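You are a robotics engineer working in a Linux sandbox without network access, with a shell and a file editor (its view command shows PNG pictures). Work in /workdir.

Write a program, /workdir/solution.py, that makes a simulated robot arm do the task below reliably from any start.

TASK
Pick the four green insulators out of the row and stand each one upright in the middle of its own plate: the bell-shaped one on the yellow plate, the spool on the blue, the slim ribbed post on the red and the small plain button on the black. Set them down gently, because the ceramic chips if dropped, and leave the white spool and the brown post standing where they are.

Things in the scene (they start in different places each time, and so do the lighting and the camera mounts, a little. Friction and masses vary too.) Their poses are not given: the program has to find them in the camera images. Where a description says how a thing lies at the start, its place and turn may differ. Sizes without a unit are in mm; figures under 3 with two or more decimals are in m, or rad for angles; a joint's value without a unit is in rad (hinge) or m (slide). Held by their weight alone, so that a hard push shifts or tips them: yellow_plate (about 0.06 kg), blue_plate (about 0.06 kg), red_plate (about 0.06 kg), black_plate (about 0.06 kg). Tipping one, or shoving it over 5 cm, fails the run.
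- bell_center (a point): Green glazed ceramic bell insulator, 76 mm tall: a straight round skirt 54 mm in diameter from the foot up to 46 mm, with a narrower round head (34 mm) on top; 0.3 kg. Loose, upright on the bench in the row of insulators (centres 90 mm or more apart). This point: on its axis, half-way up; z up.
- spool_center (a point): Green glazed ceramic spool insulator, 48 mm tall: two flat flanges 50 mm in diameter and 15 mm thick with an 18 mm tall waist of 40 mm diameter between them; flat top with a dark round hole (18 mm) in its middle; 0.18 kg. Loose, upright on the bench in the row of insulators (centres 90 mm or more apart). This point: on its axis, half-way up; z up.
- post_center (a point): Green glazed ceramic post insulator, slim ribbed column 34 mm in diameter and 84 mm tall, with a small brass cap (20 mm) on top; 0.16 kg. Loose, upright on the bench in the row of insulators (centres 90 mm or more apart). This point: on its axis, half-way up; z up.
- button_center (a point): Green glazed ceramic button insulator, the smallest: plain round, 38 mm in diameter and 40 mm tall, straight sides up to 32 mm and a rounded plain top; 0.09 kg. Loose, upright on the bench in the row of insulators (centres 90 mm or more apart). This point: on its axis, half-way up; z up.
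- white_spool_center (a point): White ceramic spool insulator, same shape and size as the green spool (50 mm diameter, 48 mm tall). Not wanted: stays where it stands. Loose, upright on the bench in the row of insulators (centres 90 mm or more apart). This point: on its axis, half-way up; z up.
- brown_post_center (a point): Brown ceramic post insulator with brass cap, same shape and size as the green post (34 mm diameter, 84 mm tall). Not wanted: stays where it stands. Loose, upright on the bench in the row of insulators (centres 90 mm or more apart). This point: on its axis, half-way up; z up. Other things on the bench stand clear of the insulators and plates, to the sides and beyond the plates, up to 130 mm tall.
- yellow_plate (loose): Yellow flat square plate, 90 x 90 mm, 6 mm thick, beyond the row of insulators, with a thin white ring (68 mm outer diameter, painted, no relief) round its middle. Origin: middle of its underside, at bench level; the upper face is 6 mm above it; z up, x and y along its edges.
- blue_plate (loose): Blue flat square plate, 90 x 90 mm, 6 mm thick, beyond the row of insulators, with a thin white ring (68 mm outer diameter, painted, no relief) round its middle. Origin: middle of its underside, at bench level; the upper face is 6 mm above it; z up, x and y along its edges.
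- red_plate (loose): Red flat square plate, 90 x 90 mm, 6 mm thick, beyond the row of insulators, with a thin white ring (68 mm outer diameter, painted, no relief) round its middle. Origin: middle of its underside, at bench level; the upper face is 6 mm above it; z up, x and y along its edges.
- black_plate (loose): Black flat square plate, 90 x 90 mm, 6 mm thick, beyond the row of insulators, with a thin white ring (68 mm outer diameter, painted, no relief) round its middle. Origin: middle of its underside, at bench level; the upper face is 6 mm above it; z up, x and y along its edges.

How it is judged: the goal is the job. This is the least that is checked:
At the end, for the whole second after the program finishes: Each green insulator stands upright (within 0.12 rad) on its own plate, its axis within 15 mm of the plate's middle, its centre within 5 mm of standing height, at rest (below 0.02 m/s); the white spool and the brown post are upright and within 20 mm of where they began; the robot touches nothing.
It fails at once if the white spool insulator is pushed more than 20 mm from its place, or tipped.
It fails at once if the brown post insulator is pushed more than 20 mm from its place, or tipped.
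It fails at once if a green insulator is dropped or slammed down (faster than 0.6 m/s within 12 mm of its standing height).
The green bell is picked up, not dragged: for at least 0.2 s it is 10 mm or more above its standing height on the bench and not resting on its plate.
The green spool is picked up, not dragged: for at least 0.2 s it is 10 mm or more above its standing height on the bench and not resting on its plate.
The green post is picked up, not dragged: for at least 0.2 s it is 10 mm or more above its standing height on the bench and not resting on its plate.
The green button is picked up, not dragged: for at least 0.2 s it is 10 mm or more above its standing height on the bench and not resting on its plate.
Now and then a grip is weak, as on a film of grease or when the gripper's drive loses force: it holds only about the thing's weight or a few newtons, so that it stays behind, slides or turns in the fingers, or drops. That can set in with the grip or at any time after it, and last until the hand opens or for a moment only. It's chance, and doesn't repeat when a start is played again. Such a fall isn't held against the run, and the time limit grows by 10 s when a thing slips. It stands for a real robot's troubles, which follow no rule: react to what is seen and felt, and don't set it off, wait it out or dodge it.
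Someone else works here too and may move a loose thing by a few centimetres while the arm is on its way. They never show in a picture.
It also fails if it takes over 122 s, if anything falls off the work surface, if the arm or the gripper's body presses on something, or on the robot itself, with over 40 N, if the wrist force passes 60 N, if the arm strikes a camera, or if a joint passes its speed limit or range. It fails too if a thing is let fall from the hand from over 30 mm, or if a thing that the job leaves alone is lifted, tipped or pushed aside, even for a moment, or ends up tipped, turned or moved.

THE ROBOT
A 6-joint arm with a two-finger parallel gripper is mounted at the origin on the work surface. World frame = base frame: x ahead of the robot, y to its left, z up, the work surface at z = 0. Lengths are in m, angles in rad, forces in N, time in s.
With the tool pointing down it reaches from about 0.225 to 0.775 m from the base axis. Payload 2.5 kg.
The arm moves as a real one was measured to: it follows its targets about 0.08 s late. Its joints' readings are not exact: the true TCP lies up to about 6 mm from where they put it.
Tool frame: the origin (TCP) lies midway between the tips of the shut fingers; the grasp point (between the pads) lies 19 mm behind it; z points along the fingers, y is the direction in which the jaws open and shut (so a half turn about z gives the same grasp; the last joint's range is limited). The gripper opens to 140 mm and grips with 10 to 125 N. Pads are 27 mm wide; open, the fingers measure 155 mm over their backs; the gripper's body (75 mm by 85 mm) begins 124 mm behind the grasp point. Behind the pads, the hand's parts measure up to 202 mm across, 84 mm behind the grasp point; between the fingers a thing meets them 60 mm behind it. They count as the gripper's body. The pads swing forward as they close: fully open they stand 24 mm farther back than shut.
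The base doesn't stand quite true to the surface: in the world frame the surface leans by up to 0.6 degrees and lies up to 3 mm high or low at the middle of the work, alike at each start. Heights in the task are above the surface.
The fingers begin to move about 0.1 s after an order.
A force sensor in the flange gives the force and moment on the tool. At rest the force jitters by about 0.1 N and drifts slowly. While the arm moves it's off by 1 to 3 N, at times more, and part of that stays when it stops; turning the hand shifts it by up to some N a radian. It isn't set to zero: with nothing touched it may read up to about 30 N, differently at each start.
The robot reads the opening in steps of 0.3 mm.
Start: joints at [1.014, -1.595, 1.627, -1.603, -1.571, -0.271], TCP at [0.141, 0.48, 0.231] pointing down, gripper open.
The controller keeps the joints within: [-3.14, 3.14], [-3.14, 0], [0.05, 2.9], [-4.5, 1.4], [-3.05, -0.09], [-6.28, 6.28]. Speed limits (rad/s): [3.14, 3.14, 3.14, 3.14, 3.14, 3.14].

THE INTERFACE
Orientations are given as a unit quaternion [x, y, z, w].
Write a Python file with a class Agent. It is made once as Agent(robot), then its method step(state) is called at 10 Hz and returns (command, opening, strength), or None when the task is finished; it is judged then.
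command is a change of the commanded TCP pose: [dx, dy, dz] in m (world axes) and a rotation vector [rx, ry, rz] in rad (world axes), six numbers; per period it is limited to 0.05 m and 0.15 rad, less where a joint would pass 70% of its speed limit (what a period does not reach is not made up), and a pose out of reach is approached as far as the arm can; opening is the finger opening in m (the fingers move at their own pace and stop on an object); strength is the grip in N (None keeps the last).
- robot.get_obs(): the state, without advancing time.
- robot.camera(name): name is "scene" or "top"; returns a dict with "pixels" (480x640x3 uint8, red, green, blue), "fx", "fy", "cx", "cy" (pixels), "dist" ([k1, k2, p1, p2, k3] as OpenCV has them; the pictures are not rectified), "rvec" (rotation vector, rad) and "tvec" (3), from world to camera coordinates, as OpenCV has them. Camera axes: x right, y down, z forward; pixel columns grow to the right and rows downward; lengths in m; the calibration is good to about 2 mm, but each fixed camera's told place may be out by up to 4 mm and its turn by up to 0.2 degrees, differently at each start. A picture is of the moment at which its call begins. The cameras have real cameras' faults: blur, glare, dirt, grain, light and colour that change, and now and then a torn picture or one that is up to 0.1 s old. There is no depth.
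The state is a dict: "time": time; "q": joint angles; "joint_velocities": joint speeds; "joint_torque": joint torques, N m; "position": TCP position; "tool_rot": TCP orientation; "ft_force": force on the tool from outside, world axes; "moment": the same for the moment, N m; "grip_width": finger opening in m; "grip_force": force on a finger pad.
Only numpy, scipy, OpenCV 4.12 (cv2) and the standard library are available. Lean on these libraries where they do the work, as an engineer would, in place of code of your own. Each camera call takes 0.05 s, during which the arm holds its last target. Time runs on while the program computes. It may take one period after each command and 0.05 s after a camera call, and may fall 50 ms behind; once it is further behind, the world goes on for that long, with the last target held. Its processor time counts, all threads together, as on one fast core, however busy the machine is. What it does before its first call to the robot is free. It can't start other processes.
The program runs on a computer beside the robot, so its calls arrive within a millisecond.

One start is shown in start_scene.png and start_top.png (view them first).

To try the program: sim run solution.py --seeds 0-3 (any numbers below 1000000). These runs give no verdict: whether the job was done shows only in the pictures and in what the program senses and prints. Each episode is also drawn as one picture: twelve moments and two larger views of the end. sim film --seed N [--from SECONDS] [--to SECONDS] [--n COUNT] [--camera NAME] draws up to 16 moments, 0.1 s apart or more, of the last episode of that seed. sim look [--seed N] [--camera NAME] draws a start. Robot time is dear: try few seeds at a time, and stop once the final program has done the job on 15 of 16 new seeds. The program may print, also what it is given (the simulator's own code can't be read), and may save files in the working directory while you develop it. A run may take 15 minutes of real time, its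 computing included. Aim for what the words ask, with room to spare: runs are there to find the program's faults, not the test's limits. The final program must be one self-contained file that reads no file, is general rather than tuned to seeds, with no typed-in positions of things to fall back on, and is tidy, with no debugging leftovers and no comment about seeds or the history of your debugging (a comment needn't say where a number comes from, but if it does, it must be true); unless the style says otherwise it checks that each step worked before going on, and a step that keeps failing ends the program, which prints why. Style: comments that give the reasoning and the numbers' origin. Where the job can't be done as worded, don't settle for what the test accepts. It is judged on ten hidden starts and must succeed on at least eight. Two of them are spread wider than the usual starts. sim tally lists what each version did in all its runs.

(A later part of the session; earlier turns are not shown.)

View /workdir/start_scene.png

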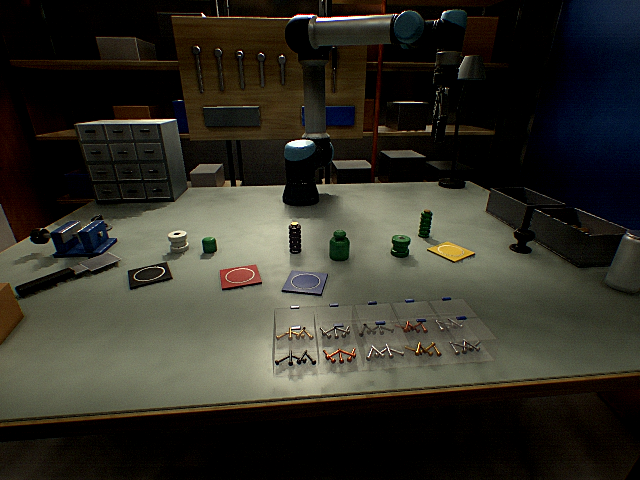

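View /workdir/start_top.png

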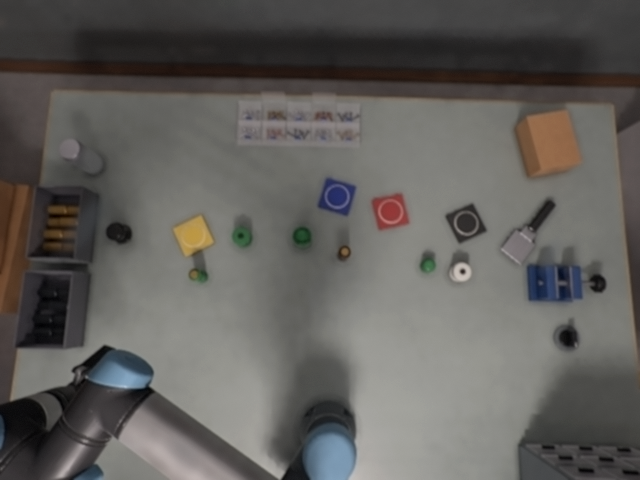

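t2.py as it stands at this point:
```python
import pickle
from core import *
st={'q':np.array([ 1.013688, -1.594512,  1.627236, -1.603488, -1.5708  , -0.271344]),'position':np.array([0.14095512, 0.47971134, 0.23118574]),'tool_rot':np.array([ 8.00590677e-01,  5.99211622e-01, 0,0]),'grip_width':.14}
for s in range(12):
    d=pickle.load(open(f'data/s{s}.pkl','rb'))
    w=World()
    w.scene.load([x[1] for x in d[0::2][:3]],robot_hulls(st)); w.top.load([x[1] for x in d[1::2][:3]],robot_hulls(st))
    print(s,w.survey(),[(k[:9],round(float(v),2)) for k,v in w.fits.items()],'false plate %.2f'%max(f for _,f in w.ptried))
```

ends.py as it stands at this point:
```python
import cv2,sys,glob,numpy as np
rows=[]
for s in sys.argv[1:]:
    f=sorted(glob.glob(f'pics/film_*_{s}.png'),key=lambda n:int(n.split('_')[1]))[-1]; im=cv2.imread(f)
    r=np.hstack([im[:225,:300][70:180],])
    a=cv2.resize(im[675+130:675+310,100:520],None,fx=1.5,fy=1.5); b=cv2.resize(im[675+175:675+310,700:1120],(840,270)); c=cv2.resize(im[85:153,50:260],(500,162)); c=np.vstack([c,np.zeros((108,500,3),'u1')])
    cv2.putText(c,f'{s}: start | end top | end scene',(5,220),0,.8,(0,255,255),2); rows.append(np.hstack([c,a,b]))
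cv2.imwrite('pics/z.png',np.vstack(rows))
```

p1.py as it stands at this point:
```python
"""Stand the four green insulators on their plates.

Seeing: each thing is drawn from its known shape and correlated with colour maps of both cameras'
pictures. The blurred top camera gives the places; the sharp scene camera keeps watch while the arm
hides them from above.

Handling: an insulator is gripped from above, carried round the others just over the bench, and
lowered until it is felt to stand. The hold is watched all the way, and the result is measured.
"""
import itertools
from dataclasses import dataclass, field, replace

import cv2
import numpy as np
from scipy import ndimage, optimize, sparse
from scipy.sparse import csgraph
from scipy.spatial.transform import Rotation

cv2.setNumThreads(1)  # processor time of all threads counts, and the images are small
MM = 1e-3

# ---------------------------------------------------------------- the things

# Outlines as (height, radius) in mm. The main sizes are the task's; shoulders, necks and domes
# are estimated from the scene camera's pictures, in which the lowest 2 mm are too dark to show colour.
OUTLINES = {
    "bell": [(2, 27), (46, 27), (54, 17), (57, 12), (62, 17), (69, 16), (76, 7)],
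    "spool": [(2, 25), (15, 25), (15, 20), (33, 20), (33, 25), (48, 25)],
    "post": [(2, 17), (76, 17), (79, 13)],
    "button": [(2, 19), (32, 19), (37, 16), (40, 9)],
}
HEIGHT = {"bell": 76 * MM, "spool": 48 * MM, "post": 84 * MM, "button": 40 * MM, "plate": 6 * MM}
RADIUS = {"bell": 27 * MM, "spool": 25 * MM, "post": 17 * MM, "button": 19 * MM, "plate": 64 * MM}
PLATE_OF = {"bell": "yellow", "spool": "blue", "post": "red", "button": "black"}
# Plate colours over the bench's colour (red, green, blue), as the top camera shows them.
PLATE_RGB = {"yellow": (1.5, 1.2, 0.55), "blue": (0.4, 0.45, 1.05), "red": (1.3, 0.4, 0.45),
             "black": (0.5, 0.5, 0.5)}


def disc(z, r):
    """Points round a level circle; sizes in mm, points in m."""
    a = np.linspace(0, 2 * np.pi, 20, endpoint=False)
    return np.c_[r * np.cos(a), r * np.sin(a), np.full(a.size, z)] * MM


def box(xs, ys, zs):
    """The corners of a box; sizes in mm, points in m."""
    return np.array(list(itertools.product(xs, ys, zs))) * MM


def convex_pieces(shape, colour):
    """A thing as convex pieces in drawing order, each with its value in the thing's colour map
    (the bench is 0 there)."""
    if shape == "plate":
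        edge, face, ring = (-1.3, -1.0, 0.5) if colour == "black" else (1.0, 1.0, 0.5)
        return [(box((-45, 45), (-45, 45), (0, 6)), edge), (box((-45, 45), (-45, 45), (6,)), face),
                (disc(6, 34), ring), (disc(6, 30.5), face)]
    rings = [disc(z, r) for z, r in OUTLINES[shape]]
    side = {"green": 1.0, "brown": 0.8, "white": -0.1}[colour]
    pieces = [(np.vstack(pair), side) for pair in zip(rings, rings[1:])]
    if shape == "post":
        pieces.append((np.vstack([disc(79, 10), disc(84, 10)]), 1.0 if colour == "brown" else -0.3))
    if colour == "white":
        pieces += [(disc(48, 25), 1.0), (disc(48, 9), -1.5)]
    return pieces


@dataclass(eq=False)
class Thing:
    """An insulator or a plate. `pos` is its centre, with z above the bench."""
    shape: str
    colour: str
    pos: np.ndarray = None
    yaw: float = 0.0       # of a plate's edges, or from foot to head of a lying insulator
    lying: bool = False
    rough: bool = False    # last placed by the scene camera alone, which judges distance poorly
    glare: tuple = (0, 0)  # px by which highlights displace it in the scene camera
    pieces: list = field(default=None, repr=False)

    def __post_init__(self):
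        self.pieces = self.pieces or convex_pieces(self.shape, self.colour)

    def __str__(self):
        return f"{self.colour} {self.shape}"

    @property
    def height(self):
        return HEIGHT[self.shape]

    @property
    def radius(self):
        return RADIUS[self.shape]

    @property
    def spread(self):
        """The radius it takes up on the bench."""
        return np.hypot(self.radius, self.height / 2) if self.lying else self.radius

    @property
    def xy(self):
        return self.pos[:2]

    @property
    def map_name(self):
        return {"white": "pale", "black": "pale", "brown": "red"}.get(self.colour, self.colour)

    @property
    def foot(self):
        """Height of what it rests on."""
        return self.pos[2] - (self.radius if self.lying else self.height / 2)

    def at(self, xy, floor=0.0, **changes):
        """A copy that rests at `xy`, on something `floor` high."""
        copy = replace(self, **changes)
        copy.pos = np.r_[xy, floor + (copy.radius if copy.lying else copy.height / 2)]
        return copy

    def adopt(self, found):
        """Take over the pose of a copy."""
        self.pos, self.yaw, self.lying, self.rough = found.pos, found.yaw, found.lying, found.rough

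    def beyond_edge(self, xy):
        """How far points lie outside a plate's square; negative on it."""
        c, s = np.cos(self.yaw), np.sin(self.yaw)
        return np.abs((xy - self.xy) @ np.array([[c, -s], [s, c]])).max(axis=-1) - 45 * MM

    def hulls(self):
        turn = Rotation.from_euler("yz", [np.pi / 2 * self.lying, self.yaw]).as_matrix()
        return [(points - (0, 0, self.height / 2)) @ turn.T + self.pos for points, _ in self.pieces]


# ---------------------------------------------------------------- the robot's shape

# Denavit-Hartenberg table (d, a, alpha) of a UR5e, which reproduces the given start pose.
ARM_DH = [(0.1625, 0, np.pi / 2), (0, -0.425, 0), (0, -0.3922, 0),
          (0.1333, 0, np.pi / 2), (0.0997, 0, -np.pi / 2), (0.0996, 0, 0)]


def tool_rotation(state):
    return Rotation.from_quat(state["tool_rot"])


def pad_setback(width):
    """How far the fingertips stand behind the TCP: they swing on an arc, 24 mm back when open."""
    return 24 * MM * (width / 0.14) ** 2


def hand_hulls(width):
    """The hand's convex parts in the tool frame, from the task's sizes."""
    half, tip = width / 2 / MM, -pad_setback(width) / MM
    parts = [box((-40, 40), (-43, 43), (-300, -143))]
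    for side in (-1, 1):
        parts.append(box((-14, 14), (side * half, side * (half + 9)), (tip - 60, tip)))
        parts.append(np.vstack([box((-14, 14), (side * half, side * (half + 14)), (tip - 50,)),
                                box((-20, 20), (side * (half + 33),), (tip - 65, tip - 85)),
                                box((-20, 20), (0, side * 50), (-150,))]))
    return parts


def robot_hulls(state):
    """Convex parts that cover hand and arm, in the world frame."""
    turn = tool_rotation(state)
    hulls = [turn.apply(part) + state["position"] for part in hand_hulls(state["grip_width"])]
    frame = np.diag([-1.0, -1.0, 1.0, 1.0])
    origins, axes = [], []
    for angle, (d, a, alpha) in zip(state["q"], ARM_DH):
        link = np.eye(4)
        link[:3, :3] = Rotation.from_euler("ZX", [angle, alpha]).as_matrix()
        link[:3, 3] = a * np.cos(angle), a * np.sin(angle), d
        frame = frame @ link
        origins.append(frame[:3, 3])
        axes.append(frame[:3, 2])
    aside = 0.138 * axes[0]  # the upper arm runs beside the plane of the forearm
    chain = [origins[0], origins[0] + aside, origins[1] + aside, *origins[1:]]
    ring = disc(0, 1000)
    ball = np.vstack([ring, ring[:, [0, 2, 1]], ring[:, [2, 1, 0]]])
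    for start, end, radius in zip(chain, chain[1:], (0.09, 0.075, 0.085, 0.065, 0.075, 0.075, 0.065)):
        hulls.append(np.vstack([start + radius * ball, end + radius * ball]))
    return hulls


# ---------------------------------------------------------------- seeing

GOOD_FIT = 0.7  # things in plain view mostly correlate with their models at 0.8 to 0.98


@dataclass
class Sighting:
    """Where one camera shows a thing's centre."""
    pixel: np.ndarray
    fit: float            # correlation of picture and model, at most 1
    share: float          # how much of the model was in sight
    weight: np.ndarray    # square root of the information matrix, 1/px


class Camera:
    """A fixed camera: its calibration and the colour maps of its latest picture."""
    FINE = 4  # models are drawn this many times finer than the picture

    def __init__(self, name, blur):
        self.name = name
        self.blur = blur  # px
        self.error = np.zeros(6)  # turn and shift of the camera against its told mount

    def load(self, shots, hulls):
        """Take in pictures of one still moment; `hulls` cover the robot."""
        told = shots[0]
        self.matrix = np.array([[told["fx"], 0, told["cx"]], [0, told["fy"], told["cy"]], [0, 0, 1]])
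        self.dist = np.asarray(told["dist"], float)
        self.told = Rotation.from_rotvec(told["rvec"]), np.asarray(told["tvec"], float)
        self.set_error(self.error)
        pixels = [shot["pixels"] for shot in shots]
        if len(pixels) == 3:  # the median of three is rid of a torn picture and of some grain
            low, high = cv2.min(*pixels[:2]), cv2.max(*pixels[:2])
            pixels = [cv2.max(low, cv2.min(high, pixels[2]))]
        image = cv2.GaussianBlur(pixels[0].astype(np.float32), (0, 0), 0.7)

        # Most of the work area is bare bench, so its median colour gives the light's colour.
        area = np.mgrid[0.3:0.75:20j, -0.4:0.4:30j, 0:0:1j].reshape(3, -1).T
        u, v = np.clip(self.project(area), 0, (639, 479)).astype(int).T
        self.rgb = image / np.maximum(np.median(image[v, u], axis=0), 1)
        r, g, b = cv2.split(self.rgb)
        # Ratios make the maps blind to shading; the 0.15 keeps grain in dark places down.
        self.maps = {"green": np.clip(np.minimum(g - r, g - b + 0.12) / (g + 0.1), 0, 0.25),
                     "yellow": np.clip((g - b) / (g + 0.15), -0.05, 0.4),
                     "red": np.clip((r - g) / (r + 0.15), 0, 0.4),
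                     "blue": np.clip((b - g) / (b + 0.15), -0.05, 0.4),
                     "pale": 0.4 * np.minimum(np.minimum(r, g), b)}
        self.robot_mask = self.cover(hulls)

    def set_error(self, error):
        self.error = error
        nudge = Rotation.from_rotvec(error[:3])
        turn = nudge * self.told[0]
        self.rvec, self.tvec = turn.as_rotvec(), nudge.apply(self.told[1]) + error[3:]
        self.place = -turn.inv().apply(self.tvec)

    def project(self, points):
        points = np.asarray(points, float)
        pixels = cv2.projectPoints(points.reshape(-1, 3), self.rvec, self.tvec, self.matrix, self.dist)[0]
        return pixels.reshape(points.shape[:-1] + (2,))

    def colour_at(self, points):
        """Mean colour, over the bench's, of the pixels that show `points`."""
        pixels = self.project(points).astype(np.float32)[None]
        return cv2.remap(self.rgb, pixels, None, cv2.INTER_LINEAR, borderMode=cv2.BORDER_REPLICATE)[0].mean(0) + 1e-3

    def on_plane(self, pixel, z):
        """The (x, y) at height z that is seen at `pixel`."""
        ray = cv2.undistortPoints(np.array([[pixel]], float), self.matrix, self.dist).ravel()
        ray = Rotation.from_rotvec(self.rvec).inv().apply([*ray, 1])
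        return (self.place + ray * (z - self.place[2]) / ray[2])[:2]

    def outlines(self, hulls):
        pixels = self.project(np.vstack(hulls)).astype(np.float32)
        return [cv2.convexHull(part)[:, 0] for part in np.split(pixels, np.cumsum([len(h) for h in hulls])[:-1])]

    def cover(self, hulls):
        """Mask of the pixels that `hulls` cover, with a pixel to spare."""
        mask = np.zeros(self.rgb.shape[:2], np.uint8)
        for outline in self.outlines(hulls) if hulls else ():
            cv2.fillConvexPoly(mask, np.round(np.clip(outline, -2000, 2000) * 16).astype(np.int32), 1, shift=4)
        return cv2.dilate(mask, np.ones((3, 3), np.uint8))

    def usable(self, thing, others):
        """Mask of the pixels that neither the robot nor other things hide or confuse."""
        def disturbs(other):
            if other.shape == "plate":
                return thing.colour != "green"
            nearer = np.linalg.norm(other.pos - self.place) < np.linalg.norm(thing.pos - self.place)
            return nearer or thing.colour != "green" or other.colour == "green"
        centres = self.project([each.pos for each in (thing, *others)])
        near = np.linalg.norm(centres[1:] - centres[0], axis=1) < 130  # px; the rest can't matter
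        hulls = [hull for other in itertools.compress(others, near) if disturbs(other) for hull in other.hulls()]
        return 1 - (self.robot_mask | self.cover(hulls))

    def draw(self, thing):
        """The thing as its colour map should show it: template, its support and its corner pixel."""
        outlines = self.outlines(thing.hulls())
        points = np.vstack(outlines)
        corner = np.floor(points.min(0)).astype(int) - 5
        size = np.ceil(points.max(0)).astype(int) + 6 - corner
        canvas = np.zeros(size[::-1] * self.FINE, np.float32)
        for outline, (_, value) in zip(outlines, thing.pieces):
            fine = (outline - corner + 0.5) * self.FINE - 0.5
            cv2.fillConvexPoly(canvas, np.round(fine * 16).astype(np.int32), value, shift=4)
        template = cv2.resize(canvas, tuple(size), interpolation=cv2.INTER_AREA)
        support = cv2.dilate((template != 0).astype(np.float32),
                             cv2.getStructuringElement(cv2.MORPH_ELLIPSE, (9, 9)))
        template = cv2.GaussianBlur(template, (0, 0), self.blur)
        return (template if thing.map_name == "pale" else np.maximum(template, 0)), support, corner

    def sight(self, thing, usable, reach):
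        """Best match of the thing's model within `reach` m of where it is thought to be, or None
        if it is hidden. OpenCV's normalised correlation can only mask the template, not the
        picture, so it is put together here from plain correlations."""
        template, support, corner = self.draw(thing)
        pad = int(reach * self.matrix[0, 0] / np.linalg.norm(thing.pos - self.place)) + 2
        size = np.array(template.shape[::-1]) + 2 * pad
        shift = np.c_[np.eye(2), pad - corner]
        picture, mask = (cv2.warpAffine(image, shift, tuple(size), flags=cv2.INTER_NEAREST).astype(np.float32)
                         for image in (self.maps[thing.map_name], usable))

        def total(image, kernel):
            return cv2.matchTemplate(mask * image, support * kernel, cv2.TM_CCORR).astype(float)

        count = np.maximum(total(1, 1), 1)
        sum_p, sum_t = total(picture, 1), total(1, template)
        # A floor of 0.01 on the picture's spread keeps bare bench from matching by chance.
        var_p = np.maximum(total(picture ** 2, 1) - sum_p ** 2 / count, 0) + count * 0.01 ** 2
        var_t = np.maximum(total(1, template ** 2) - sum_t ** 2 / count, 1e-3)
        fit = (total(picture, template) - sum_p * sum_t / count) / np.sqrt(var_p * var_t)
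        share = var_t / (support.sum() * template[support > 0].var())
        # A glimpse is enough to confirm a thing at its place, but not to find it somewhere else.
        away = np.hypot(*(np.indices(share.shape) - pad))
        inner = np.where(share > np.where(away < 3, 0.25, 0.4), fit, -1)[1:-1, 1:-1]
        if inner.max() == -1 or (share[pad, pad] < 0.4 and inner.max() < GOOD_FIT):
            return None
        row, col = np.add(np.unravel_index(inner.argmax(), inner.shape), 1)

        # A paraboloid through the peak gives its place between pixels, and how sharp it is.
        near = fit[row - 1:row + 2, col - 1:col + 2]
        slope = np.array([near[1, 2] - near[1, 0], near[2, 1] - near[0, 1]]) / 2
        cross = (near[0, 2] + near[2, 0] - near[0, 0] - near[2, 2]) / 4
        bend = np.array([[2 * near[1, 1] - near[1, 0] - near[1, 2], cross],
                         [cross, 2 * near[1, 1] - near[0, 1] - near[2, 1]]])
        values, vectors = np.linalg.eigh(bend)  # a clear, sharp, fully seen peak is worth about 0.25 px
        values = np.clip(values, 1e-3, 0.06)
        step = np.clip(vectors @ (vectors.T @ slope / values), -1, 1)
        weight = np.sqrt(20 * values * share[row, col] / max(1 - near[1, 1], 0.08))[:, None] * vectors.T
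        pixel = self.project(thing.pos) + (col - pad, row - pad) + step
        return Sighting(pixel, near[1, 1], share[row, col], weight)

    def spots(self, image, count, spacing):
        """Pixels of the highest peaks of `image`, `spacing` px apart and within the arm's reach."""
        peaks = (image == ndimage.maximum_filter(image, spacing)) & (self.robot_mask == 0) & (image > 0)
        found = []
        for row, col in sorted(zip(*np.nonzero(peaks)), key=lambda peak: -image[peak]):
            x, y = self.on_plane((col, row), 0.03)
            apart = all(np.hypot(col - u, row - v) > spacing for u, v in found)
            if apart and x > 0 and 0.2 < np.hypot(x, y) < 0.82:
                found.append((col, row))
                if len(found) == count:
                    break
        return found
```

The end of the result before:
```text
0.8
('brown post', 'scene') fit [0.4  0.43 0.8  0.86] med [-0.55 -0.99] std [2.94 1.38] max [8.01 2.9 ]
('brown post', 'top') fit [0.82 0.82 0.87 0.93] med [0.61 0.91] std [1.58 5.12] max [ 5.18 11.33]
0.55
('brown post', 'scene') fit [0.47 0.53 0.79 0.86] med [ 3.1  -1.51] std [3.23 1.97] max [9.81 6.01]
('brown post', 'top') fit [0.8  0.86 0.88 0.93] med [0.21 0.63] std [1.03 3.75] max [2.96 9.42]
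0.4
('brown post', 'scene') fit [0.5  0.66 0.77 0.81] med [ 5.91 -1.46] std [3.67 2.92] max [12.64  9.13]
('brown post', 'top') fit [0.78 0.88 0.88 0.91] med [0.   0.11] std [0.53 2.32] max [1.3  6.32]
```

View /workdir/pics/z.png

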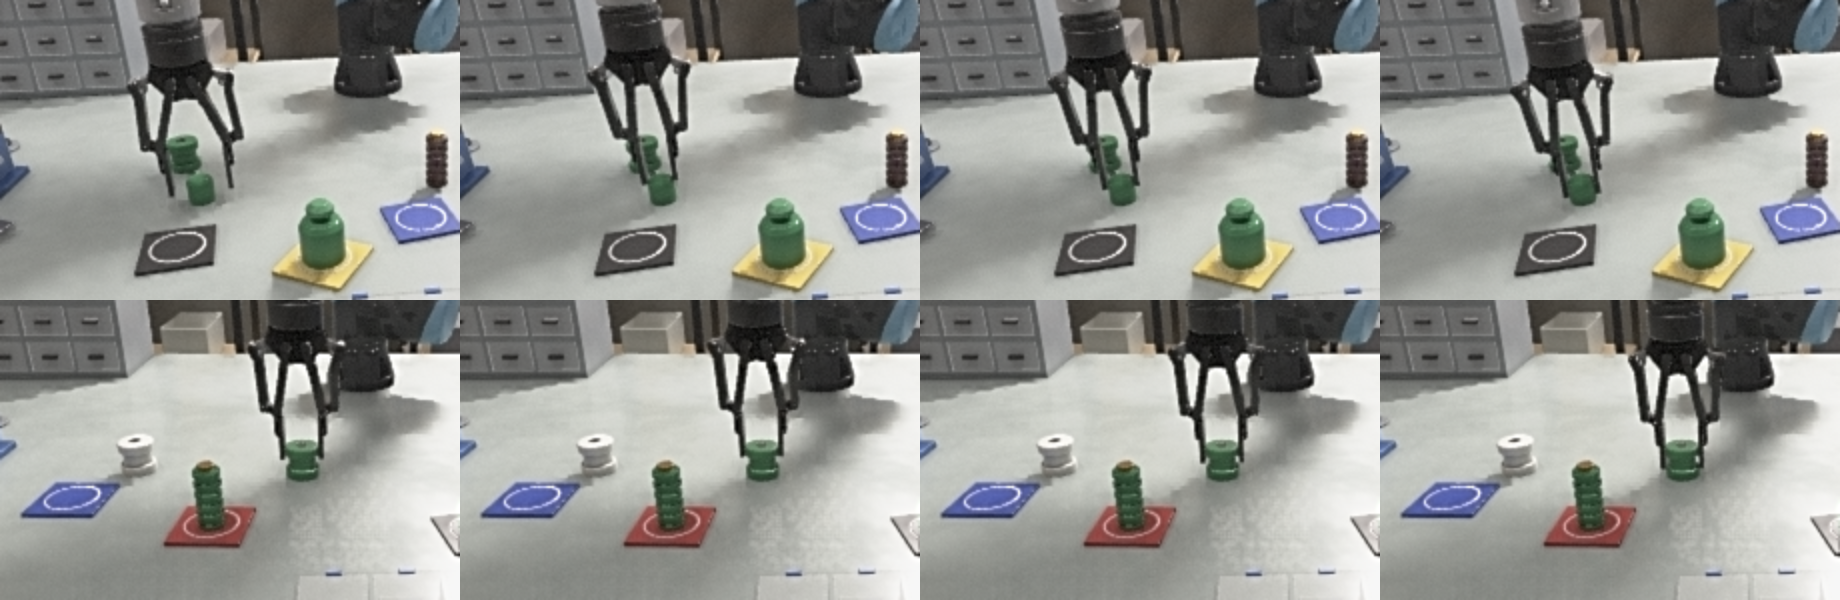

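```bash
cd /workdir; python3 - <<'E'
def sub(s,a,b):
    assert s.count(a)==1,(s.count(a),a); return s.replace(a,b)
a=open('p1.py').read()
a=sub(a,"import itertools\nfrom dataclasses import dataclass, field, replace","import functools\nimport itertools\nfrom dataclasses import dataclass, replace")
a=sub(a,"def convex_pieces(shape, colour):","@functools.cache\ndef convex_pieces(shape, colour, from_above=False):")
a=sub(a,'''    side = {"green": 1.0, "brown": 0.8, "white": -0.1}[colour]''','''    # From above, glare can wash the brown post out, all but its cap; the white spool's side is in shade.
    side = {"green": 1.0, "brown": 0.35 if from_above else 0.9, "white": -0.1}[colour]''')
a=sub(a,'''    pieces: list = field(default=None, repr=False)

    def __post_init__(self):
        self.pieces = self.pieces or convex_pieces(self.shape, self.colour)
''','')
a=sub(a,'''        return [(points - (0, 0, self.height / 2)) @ turn.T + self.pos for points, _ in self.pieces]''','''        return [(points - (0, 0, self.height / 2)) @ turn.T + self.pos
                for points, _ in convex_pieces(self.shape, self.colour)]''')
a=sub(a,"zip(outlines, thing.pieces):",'zip(outlines, convex_pieces(thing.shape, thing.colour, self.name == "top")):')
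open('p1.py','w').write(a)
E
for v in 0.45 0.35 0.2; do cat p1.py p2.py p3.py | sed "s/\"brown\": 0.35 /\"brown\": $v /" > core.py; echo $v; python3 t.py | grep -o -E "\('brown.*|\['.*'\]"; done;  cat p1.py p2.py p3.py > core.py; sed -i 's/range(12)/range(13)/' t2.py; python3 t2.py | grep -o "^[0-9]* \[[^]]*\]\|brown pos', [0-9.]*" | paste - -
```

```text
0.45
('brown post', 'scene') fit [0.36 0.42 0.81 0.86] med [-1.35 -0.03] std [2.64 1.07] max [6.26 3.01]
('brown post', 'top') fit [0.79 0.87 0.88 0.92] med [0.2 0.5] std [0.8  2.77] max [2.21 7.31]
0.35
('brown post', 'scene') fit [0.36 0.42 0.81 0.87] med [-0.95 -0.31] std [2.59 1.2 ] max [5.97 3.59]
('brown post', 'top') fit [0.77 0.88 0.89 0.9 ] med [0.17 0.07] std [0.56 2.03] max [1.76 5.61]
0.2
('brown post', 'scene') fit [0.36 0.42 0.81 0.87] med [-0.66 -0.12] std [2.36 1.39] max [5.14 3.44]
('brown post', 'top') fit [0.75 0.83 0.86 0.9 ] med [0.07 0.04] std [0.5  1.04] max [0.97 2.25]
0 []	brown pos', 0.85
1 []	brown pos', 0.65
2 []	brown pos', 0.91
3 []	brown pos', 0.9
4 []	brown pos', 0.9
5 []	brown pos', 0.87
6 []	brown pos', 0.67
7 []	brown pos', 0.92
8 []	brown pos', 0.91
9 []	brown pos', 0.93
10 []	brown pos', 0.88
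11 []	brown pos', 0.89
12 []	brown pos', 0.8
```

```bash
cd /workdir; sed -i 's/"brown": 0.35 /"brown": 0.25 /' p1.py; cat p1.py p2.py p3.py | grep -v -E "self\.(p?tried|fits)=" > solution.py; awk 'length>120' solution.py; sed -n '/^class Agent/,$p' solution.py
```

```text
class Agent:
    """Runs the job as a generator that yields one pose change per control period."""
    GRIP = 25.0         # N; eight times the weight of the bell, the heaviest
    ON_TARGET = 0.007   # under half of the 15 mm allowed; further off, it is set down anew
    FEEL = 0.001        # m a period; at this pace a held insulator meets the bench with 10 to 15 N
    TOUCH = 5.0         # N; above the 1 to 3 N by which the sensor is off in motion
    TRIES = 5           # for each insulator

    def __init__(self, robot):
        self.robot = robot
        self.world = World()
        self.state = None
        self.pose = None  # commanded x, y, z, yaw, lean
        self.opening = 0.14
        self.job = self.run()

    def step(self, state):
        self.state = state
        try:
            return next(self.job), self.opening, self.GRIP
        except StopIteration:
            return None

    def say(self, text):
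        print(f"{self.state['time']:5.1f} s  {text}")

    # -- moving

    def command(self, pose):
        turn = hand_rotation(*pose[3:]) * hand_rotation(*self.pose[3:]).inv()
        change = np.r_[pose[:3] - self.pose[:3], turn.as_rotvec()]
        self.pose = np.array(pose)
        yield change

    def wait(self, periods):
        for _ in range(periods):
            yield np.zeros(6)

    def settle(self):
        """Wait for the arm to arrive, and make up for what the controller may have cut off."""
        for _ in range(8):
            yield from self.wait(1)
            if np.abs(self.state["joint_velocities"]).max() < 0.01:
                break
        miss = self.pose[:3] - self.state["position"]
        twist = (hand_rotation(*self.pose[3:]) * tool_rotation(self.state).inv()).as_rotvec()
        if np.linalg.norm(miss) > 0.002 or np.linalg.norm(twist) > 0.01:
            yield np.r_[miss, twist]
            yield from self.wait(3)

    def changed(self, xy=None, z=None, yaw=None, lean=None):
        """The commanded pose with some parts replaced."""
        pose = self.pose.copy()
        for where, value in ((slice(2), xy), (2, z), (3, yaw), (4, lean)):
            if value is not None:
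                pose[where] = value
        return pose

    def move(self, step=0.02, **parts):
        for pose in pace(np.array([self.pose, self.changed(**parts)]), step):
            yield from self.command(pose)

    def travel(self, xy, yaw, lean=0.0):
        """Take the empty hand up and, in an arc round the base, to above `xy`."""
        way = [self.pose, self.changed(z=max(self.pose[2], TRAVEL_Z))]
        ends = np.array([way[1], self.changed(xy, TRAVEL_Z, yaw, lean)])
        ends[:, :2] = np.c_[np.hypot(*ends[:, :2].T), np.arctan2(ends[:, 1], ends[:, 0])]
        arc = np.linspace(*ends, 30)
        arc[:, :2] = arc[:, :1] * np.c_[np.cos(arc[:, 1]), np.sin(arc[:, 1])]
        for part in (np.array(way), arc) if self.pose[2] < TRAVEL_Z - 0.02 else (np.vstack([way, arc]),):
            for pose in pace(part, 0.04):
                yield from self.command(pose)
        yield from self.settle()

    def lower(self, z, step, limit):
        """Go down to `z`, unless something pushes back with `limit` N. Returns whether it did."""
        rest = self.state["ft_force"][2]
        for pose in [*pace(np.array([self.pose, self.changed(z=z)]), step), self.changed(z=z)]:
            yield from self.command(pose)
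            if self.state["ft_force"][2] - rest > limit:
                yield from self.command(self.changed(z=self.state["position"][2]))
                return True
        return False

    def set_jaws(self, opening):
        """Order an opening and wait until the fingers stand still."""
        self.opening = opening
        yield from self.wait(2)
        for _ in range(20):
            width = self.state["grip_width"]
            yield from self.wait(1)
            if abs(self.state["grip_width"] - width) < 0.5 * MM:
                break

    def park(self):
        """Take the empty hand near the base and aside, where it hides nothing from the cameras."""
        side = np.copysign(np.radians(55), self.pose[1])
        yield from self.travel(0.3 * np.array([np.cos(side), np.sin(side)]), side)

    def cross_over(self):
        """Park on the other side, for a second view."""
        yield from self.travel(self.pose[:2] * (1, -1), 0.0)
        yield from self.park()

    # -- looking

    def look(self, cameras=None, count=1):
        hulls = robot_hulls(self.state)
        for camera in cameras or self.world.cameras:
            camera.load([self.robot.camera(camera.name) for _ in range(count)], hulls)

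    def update(self, wanted, held=None):
        """Look whether somebody has moved anything. Returns whether so, and the verdict on `wanted`."""
        self.look()
        verdicts = {}
        for thing in self.world.things.values():
            if thing is not held:
                found, verdicts[thing] = self.world.locate(thing)
                if verdicts[thing] == "same" and thing.rough and not found.rough:
                    thing.adopt(found)
        doubtful = [thing for thing, verdict in verdicts.items()
                    if verdict == "moved" or (thing is wanted and verdict == "lost")]
        if doubtful:  # one picture may be torn or old
            self.look(count=3)
            for thing in doubtful:
                found, verdicts[thing] = self.world.locate(thing)
                if verdicts[thing] == "moved":
                    self.say(f"the {thing} has moved by {np.linalg.norm(found.xy - thing.xy) / MM:.0f} mm")
                    thing.adopt(found)
        return "moved" in verdicts.values(), verdicts.get(wanted)

    def first_survey(self):
        for next_view in (self.park, self.cross_over, None):
            self.look(count=3)
            missing = self.world.survey()
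            if not missing:
                return
            if next_view:
                yield from next_view()
        raise GiveUp(f"can't make out the {', the '.join(missing)}")

    def take_stock(self, unsure=None):
        """Measure everything from the parking place; the insulator `unsure` may be anywhere."""
        world = self.world
        for view in (self.park, self.cross_over):
            yield from view()
            self.look(count=3)
            missing = [unsure] if unsure and not world.recover(unsure) else []
            for thing in sorted(world.things.values(), key=lambda thing: thing.shape == "plate"):
                found, verdict = world.locate(replace(thing, glare=(0, 0)))
                thing.adopt(found)
                if verdict != "same" and thing.colour == "green" and not world.recover(thing):
                    missing.append(thing)
                world.note_glare(thing)
            if not missing:
                return
        raise GiveUp(f"can't find the {missing[0]} any more")

    def view_of(self, grasp):
        """Where the scene camera shows the held thing against where it should be, as a shift
        sideways and up; None if it is hidden, infinite if it is gone."""
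        camera, thing = self.world.scene, grasp.thing
        thing.pos, thing.yaw = self.state["position"] + grasp.offset, self.pose[3] + grasp.turn
        seen = self.world.sightings(thing, 0.035, cameras=[camera]).get(camera)
        if seen is None:
            return None
        if seen.fit < 0.6:
            return np.full(3, np.inf)
        sideways = np.cross((0, 0, 1), camera.place - thing.pos)
        axes = np.array([sideways / np.linalg.norm(sideways), (0, 0, 1)])
        here, *there = camera.project([thing.pos, *(thing.pos + MM * axes)])
        return np.linalg.solve(np.transpose(there - here), seen.pixel - here) @ axes * MM

    def loose(self, grasp):
        """Whether the fingers feel that the grip has given way."""
        return self.state["grip_force"] < 0.7 * self.GRIP or abs(self.state["grip_width"] - grasp.width) > 0.002

    def slipped(self, grasp):
        """Whether a new picture shows the thing out of place in the hand. The arm's error changes
        along the way by up to about 5 mm in height and 10 mm sideways in the picture; a slip
        down to the bench is 20 mm."""
        self.look([self.world.scene])
        shift = self.view_of(grasp)
        return shift is not None and (abs(shift[2]) > 0.009 or np.linalg.norm(shift[:2]) > 0.018)

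    # -- handling

    def descend(self, thing, z, step):
        if (yield from self.lower(z, step, 8)):
            raise Setback(f"the fingers met something on the way down to the {thing}")

    def reach_for(self, thing, trust):
        """Bring the open fingers down round the thing, checking on the way that it is still there.
        Unless there is `trust` in its place, it must be seen from above it."""
        measured = False
        for _ in range(5):
            if thing.rough and not measured:  # the pads are too narrow for the scene camera's guess
                yield from self.take_stock()
                measured = trust = True
            yaw, gap = choose_yaw(self.world, thing, thing.xy, thing.foot, self.pose[3])
            # Between close neighbours, the room is shared between the fingers' inside and outside.
            self.opening = 2 * (thing.radius + np.clip((JAW_GAP + gap) / 2, 0.008, JAW_GAP))
            yield from self.travel(thing.xy, yaw)
            moved, verdict = self.update(thing)
            if moved:
                continue
            if verdict != "same" and not trust:
                raise Setback(f"the {thing} can't be seen past the hand")
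            yield from self.descend(thing, 2 * thing.pos[2] - thing.foot + 0.02, 0.025)
            moved, second_verdict = self.update(thing)
            if moved:
                continue
            sure = second_verdict == "same" or (verdict, second_verdict) == ("same", "hidden")
            tip_z = thing.foot + (0.014 - pad_setback(self.opening) if thing.lying else grip_height(thing))
            yield from self.descend(thing, tip_z, 0.008 if sure else self.FEEL)
            if thing.lying:  # so near the bench, its height has to be felt, and bare fingers are stiffer
                yield from self.lower(tip_z - 0.026, self.FEEL / 2, self.TOUCH)
                yield from self.move(0.005, z=self.pose[2] + pad_setback(self.opening) + grip_height(thing))
            yield from self.settle()
            if not self.update(thing)[0]:
                return
        raise Setback(f"the {thing} doesn't stay put")

    def grip(self, thing):
        """Shut the fingers on the thing, and note how it sits in them."""
        yield from self.set_jaws(0.0)
        width = self.state["grip_width"]
        if abs(width + 0.0015 - 2 * thing.radius) > 0.0025:  # pressed pads read 1 to 2 mm under the size
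            yield from self.let_go(thing)
            raise Setback(f"the fingers shut to {width / MM:.0f} mm on the {thing}")
        grasp = Grasp(thing, thing.pos - self.state["position"], thing.yaw - self.pose[3], width,
                      self.pose[2] - thing.foot)
        thing.glare = (0, 0)
        self.look([self.world.scene])
        shift = self.view_of(grasp)
        if shift is not None and np.linalg.norm(shift) < JAW_GAP:  # the jaws have centred it
            grasp.offset += shift
        return grasp

    def let_go(self, thing):
        yield from self.set_jaws(2 * (thing.radius + RELEASE_GAP))
        yield from self.move(0.025, z=TRAVEL_Z)

    def check_hold(self, grasp):
        """Stand still and make sure of the hold. If it has failed, put down what is left of it."""
        yield from self.settle()
        slipped = self.slipped(grasp) and self.slipped(grasp)  # one picture may be torn or old
        if not slipped and not self.loose(grasp):
            return
        thing = grasp.thing
        if abs(self.state["grip_width"] - grasp.width) < 0.004:  # still between the pads
            if not slipped or self.pose[2] > grasp.bench_z + 2 * LOW_LIFT:  # and still in the air
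                yield from self.move(0.008, xy=safe_spot(self.world, thing, self.pose[:2], self.pose[3]))
            yield from self.lower(grasp.bench_z + LOW_LIFT, 0.01, 7)
            yield from self.lower(grasp.bench_z + self.world.floor_at(self.pose[:2]) - 0.003, self.FEEL, self.TOUCH)
        yield from self.let_go(thing)
        thing.pos = thing.at(self.pose[:2]).pos
        raise Setback(f"the grip on the {thing} gave way")

    def carry(self, grasp, goal, yaw):
        """Take the held thing to `goal`, watching it and what stands near its way. Returns whether
        it got there without a stop. The pace, 0.1 m/s, keeps the distance short that a slipped
        insulator is dragged before the arm stands."""
        thing, world = grasp.thing, self.world
        way = plan_carry(world, thing, self.pose[:2], goal, self.pose[3], yaw) + (0, 0, grasp.bench_z, 0, 0)
        for pose in pace(np.vstack([self.pose, way[1:]]), 0.015):
            yield from self.command(pose)
            if self.loose(grasp) or self.slipped(grasp):
                yield from self.command(self.changed(self.state["position"][:2]))
                return False
            near = [other for other in world.others(thing)
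                    if other.shape != "plate" and np.linalg.norm(other.xy - pose[:2]) < 0.14]
            for other in near:
                found, verdict = world.locate(other, [world.scene])
                if verdict == "moved" and np.linalg.norm(found.xy - other.xy) > 0.015:
                    yield from self.settle()
                    if self.update(None, held=thing)[0]:
                        return False
        return True

    def bring_over(self, grasp, plate):
        """Carry the held thing to above the plate's middle, wherever that is by then."""
        trust = False
        for _ in range(20):
            yaw, _ = choose_yaw(self.world, grasp.thing, plate.xy, plate.height, self.pose[3])
            arrived = yield from self.carry(grasp, plate.xy, yaw)
            yield from self.check_hold(grasp)
            if not arrived:
                continue
            moved, verdict = self.update(plate, held=grasp.thing)
            if not moved and (verdict == "same" or trust):
                return
            if not moved:  # glare or other things hide it from the side: uncover it for the top camera
                yield from self.carry(grasp, 0.32 * plate.xy / np.linalg.norm(plate.xy), yaw)
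                yield from self.check_hold(grasp)
                trust = self.update(plate, held=grasp.thing)[1] in ("same", "moved")
        raise GiveUp(f"can't get the {grasp.thing} over the {plate}")

    def set_down(self, grasp, plate):
        """Lower the thing until it is felt to stand. Its height is then known, so that the scene
        camera can tell its place in both directions, and a miss is put right before letting go."""
        thing, world = grasp.thing, self.world
        shift = self.view_of(grasp)
        if shift is not None and np.linalg.norm(shift) < 0.025:
            yield from self.move(0.005, xy=plate.xy - grasp.offset[:2] - shift[:2])
            yield from self.settle()
        for last in (False, True):
            # Up to 8 mm below the expected height, which the bench's lean makes uncertain. A
            # slippery grip passes on too little force to feel, but ends on the plate all the same.
            touched = yield from self.lower(grasp.bench_z + plate.height - 0.008, self.FEEL, self.TOUCH)
            thing.pos = thing.at(plate.xy, plate.height).pos
            if last or not touched or self.loose(grasp):
                break
            self.look([world.scene], count=3)
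            miss = world.locate(thing, [world.scene])[0].xy - plate.xy
            if not 0.004 < np.linalg.norm(miss) < 0.02:
                break
            yield from self.move(0.004, z=self.pose[2] + 0.005)
            yield from self.move(0.005, xy=self.pose[:2] - miss)
            yield from self.settle()
        yield from self.let_go(thing)

    def pick_up(self, thing, trust):
        yield from self.reach_for(thing, trust)
        grasp = yield from self.grip(thing)
        yield from self.move(0.008, z=self.pose[2] + LOW_LIFT)
        yield from self.check_hold(grasp)
        return grasp

    def stand_up(self, thing):
        """Put a fallen insulator back on its foot. It is laid crosswise in the free strip before
        the base, taken again with the hand leaning 45 degrees towards its head, and turned until
        the hand leans 45 degrees the other way."""
        grasp = yield from self.pick_up(thing, trust=True)
        others = [other.xy for other in self.world.others(thing)]
        spot = max((np.array([0.3, y]) for y in np.linspace(-0.08, 0.08, 5)),
                   key=lambda xy: min(np.linalg.norm((others - xy) * (1, 0.5), axis=1).min(), 0.16)
                   - 0.05 * abs(xy[1] - self.pose[1]))
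        for _ in range(5):
            arrived = yield from self.carry(grasp, spot, np.copysign(np.pi / 2, self.pose[3]))
            yield from self.check_hold(grasp)
            if arrived:
                break
        if not arrived or not (yield from self.lower(grasp.bench_z - 0.015, self.FEEL, self.TOUCH)):
            yield from self.let_go(thing)
            raise Setback(f"the {thing} couldn't be laid down")
        centre = self.pose[:3] + (0, 0, thing.radius - grip_height(thing))

        def swing(lean, rise):
            """Lean the hand about the thing's centre, the tips 5 mm past it, and raise both."""
            ends = np.linspace([*centre, *self.pose[3:]], [*centre + (0, 0, rise), self.pose[3], lean], 20)
            ends[:, :3] += [hand_rotation(*end[3:]).apply((0, 0, 0.005)) for end in ends]
            for pose in pace(np.vstack([self.pose, ends]), 0.01):
                yield from self.command(pose)
            centre[2] += rise
            yield from self.settle()

        lean = np.copysign(np.pi / 4, np.cos(grasp.turn))
        yield from self.set_jaws(2 * (thing.radius + 0.005))
        yield from swing(lean, 0)
        yield from self.set_jaws(0.0)
        if not self.loose(grasp):
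            headroom = thing.spread + 0.012  # of the centre over the bench while it turns
            yield from swing(lean, headroom - thing.radius)
            yield from swing(-lean, 0)
            yield from self.lower(self.pose[2] - headroom + thing.height / 2 - 0.015, self.FEEL, self.TOUCH)
        yield from self.let_go(thing)
        yield from self.take_stock(unsure=thing)
        self.say(f"the {thing} {'still lies' if thing.lying else 'stands again'}")

    def transfer(self, thing, plate, trust):
        grasp = yield from self.pick_up(thing, trust)
        yield from self.bring_over(grasp, plate)
        yield from self.set_down(grasp, plate)
        self.look(count=3)
        found, verdict = self.world.locate(thing)
        thing.pos = found.pos
        if verdict == "lost" or np.linalg.norm(thing.xy - plate.xy) > 0.015:
            raise Setback(f"the {thing} doesn't stand where it was put")
        self.say(f"the {thing} is on the {plate}")

    # -- the job

    def plate_of(self, thing):
        return self.world.things[f"{PLATE_OF[thing.shape]} plate"]

    def miss(self, thing):
        return np.inf if thing.lying else np.linalg.norm(thing.xy - self.plate_of(thing).xy)

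    def bother(self, thing):
        """For choosing the next insulator: room for the fingers counts first, then a short way."""
        plate = self.plate_of(thing)
        room = min(choose_yaw(self.world, thing, xy, floor, self.pose[3])[1]
                   for xy, floor in ((thing.xy, thing.foot), (plate.xy, plate.height)))
        return 100 * max(0.03 - room, 0) + np.linalg.norm(thing.xy - self.pose[:2])

    def work(self):
        yield from self.first_survey()
        greens = [thing for thing in self.world.things.values() if thing.colour == "green"]
        tries = dict.fromkeys(greens, 0)
        todo = list(greens)
        while todo:
            thing = min(todo, key=self.bother)
            if tries[thing] == self.TRIES:
                raise GiveUp(f"the {thing} isn't on its plate after {self.TRIES} tries")
            tries[thing] += 1
            try:
                if thing.lying:
                    yield from self.stand_up(thing)
                else:
                    yield from self.transfer(thing, self.plate_of(thing), trust=tries[thing] > 1)
                    todo.remove(thing)
            except Setback as setback:
                self.say(setback)
                yield from self.take_stock(unsure=thing)
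                if self.miss(thing) < self.ON_TARGET:
                    todo.remove(thing)
            if not todo:
                yield from self.take_stock()
                # A second go takes about 15 s of the 122 s; when they run short, only a real miss gets one.
                limit = self.ON_TARGET if self.state["time"] < 90 else 0.013
                todo = sorted((t for t in greens if self.miss(t) > limit), key=self.miss)[-1:]
        self.say("done; off the plates' middles: " + ", ".join(f"{t.shape} {self.miss(t) / MM:.1f} mm" for t in greens))

    def run(self):
        yaw, lean, _ = tool_rotation(self.state).as_euler("ZYX")
        self.pose = np.r_[self.state["position"], yaw, lean]
        try:
            yield from self.work()
        except GiveUp as reason:
            self.say(f"stopped: {reason}")
```

```bash
cd /workdir; python3 - <<'E'
def sub(s,a,b):
    assert s.count(a)==1,(s.count(a),a); return s.replace(a,b)
c=open('p3.py').read()
c=sub(c,'''        if abs(self.state["grip_width"] - grasp.width) < 0.004:  # still between the pads''','''        if self.state["grip_width"] > 0.02:  # some part of it is still between the pads''')
c=sub(c,"grasp.bench_z + LOW_LIFT, 0.01, 7)","grasp.bench_z + LOW_LIFT, 0.004, self.TOUCH)")
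c=sub(c,"def travel(self, xy, yaw, lean=0.0):","def travel(self, xy, yaw):")
c=sub(c,"self.changed(xy, TRAVEL_Z, yaw, lean)","self.changed(xy, TRAVEL_Z, yaw, lean=0.0)")
c=sub(c,"def move(self, step=0.02, **parts):\n",'def move(self, step, **parts):\n        """Go straight to a changed pose, at up to `step` m a period."""\n')
c=sub(c,"bench with 10 to 15 N","bench with about 10 to 15 N")
c=sub(c,"    def descend(self, thing, z, step):\n",'    def descend(self, thing, z, step):\n        """Lower the open hand, which should meet nothing."""\n')
open('p3.py','w').write(c)
E
cat p1.py p2.py p3.py | grep -v -E "self\.(p?tried|fits)=" > solution.py; awk 'length>120' solution.py; md5sum solution.py; sim run solution.py --seeds 200-203; python3 ends.py 200 201 202 203
```

View /workdir/pics/z.png

```text
c5b4d5e5538cee264f581de24c56124f  solution.py
seed 200: ran (66.83 s, 1.03 s of it while the program computed)
  peaks (forces smoothed over 0.04 s; joint_speed as a share of its limit): {'wrist_N': 11.28, 'joint_speed': 0.37}
  printed:
     10.8 s  the brown post has moved by 17 mm
     13.6 s  the brown post has moved by 18 mm
     18.1 s  the green button is on the black plate
     31.8 s  the green spool is on the blue plate
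     45.1 s  the green bell is on the yellow plate
     62.8 s  the green post is on the red plate
     65.2 s  done; off the plates' middles: post 1.4 mm, button 0.9 mm, spool 2.9 mm, bell 0.9 mm
seed 201: ran (73.63 s, 1.12 s of it while the program computed)
  peaks (forces smoothed over 0.04 s; joint_speed as a share of its limit): {'wrist_N': 14.44, 'joint_speed': 0.34}
  printed:
     16.3 s  the green bell is on the yellow plate
     30.6 s  the green spool is on the blue plate
     44.0 s  the green button is on the black plate
     54.9 s  the green post is on the red plate
     69.4 s  the green spool is on the blue plate
     72.0 s  done; off the plates' middles: post 4.4 mm, button 2.2 mm, spool 5.5 mm, bell 3.6 mm
seed 202: ran (81.08 s, 1.88 s of it while the program computed)
  peaks (forces smoothed over 0.04 s; joint_speed as a share of its limit): {'wrist_N': 13.31, 'joint_speed': 0.35}
  printed:
     19.7 s  the green post is on the red plate
     20.9 s  the green button can't be seen past the hand
     40.6 s  the green button is on the black plate
     51.5 s  the green spool is on the blue plate
     60.8 s  the grip on the green bell gave way
     77.0 s  the green bell is on the yellow plate
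     79.4 s  done; off the plates' middles: button 0.6 mm, post 1.8 mm, spool 0.5 mm, bell 2.4 mm
seed 203: stopped at 122.01 s: out of time (122.01 s, 5.08 s of it while the program computed)
  peaks (forces smoothed over 0.04 s; joint_speed as a share of its limit): {'wrist_N': 12.96, 'joint_speed': 0.38}; upsets: ['bell was moved 23 mm at 46.7 s']
  printed:
      3.7 s  the green post can't be seen past the hand
     29.9 s  the green post is on the red plate
     40.9 s  the green button is on the black plate
     42.7 s  the green spool can't be seen past the hand
     47.5 s  the green bell has moved by 23 mm
     59.9 s  the green bell is on the yellow plate
     75.5 s  the grip on the green spool gave way
     95.1 s  the grip on the green spool gave way
    117.7 s  the grip on the green spool gave way
seed 200 drawn, picture: /workdir/pics/film_34_200.png
seed 201 drawn, picture: /workdir/pics/film_34_201.png
seed 202 drawn, picture: /workdir/pics/film_34_202.png
seed 203 drawn, picture: /workdir/pics/film_34_203.png
4 run
```

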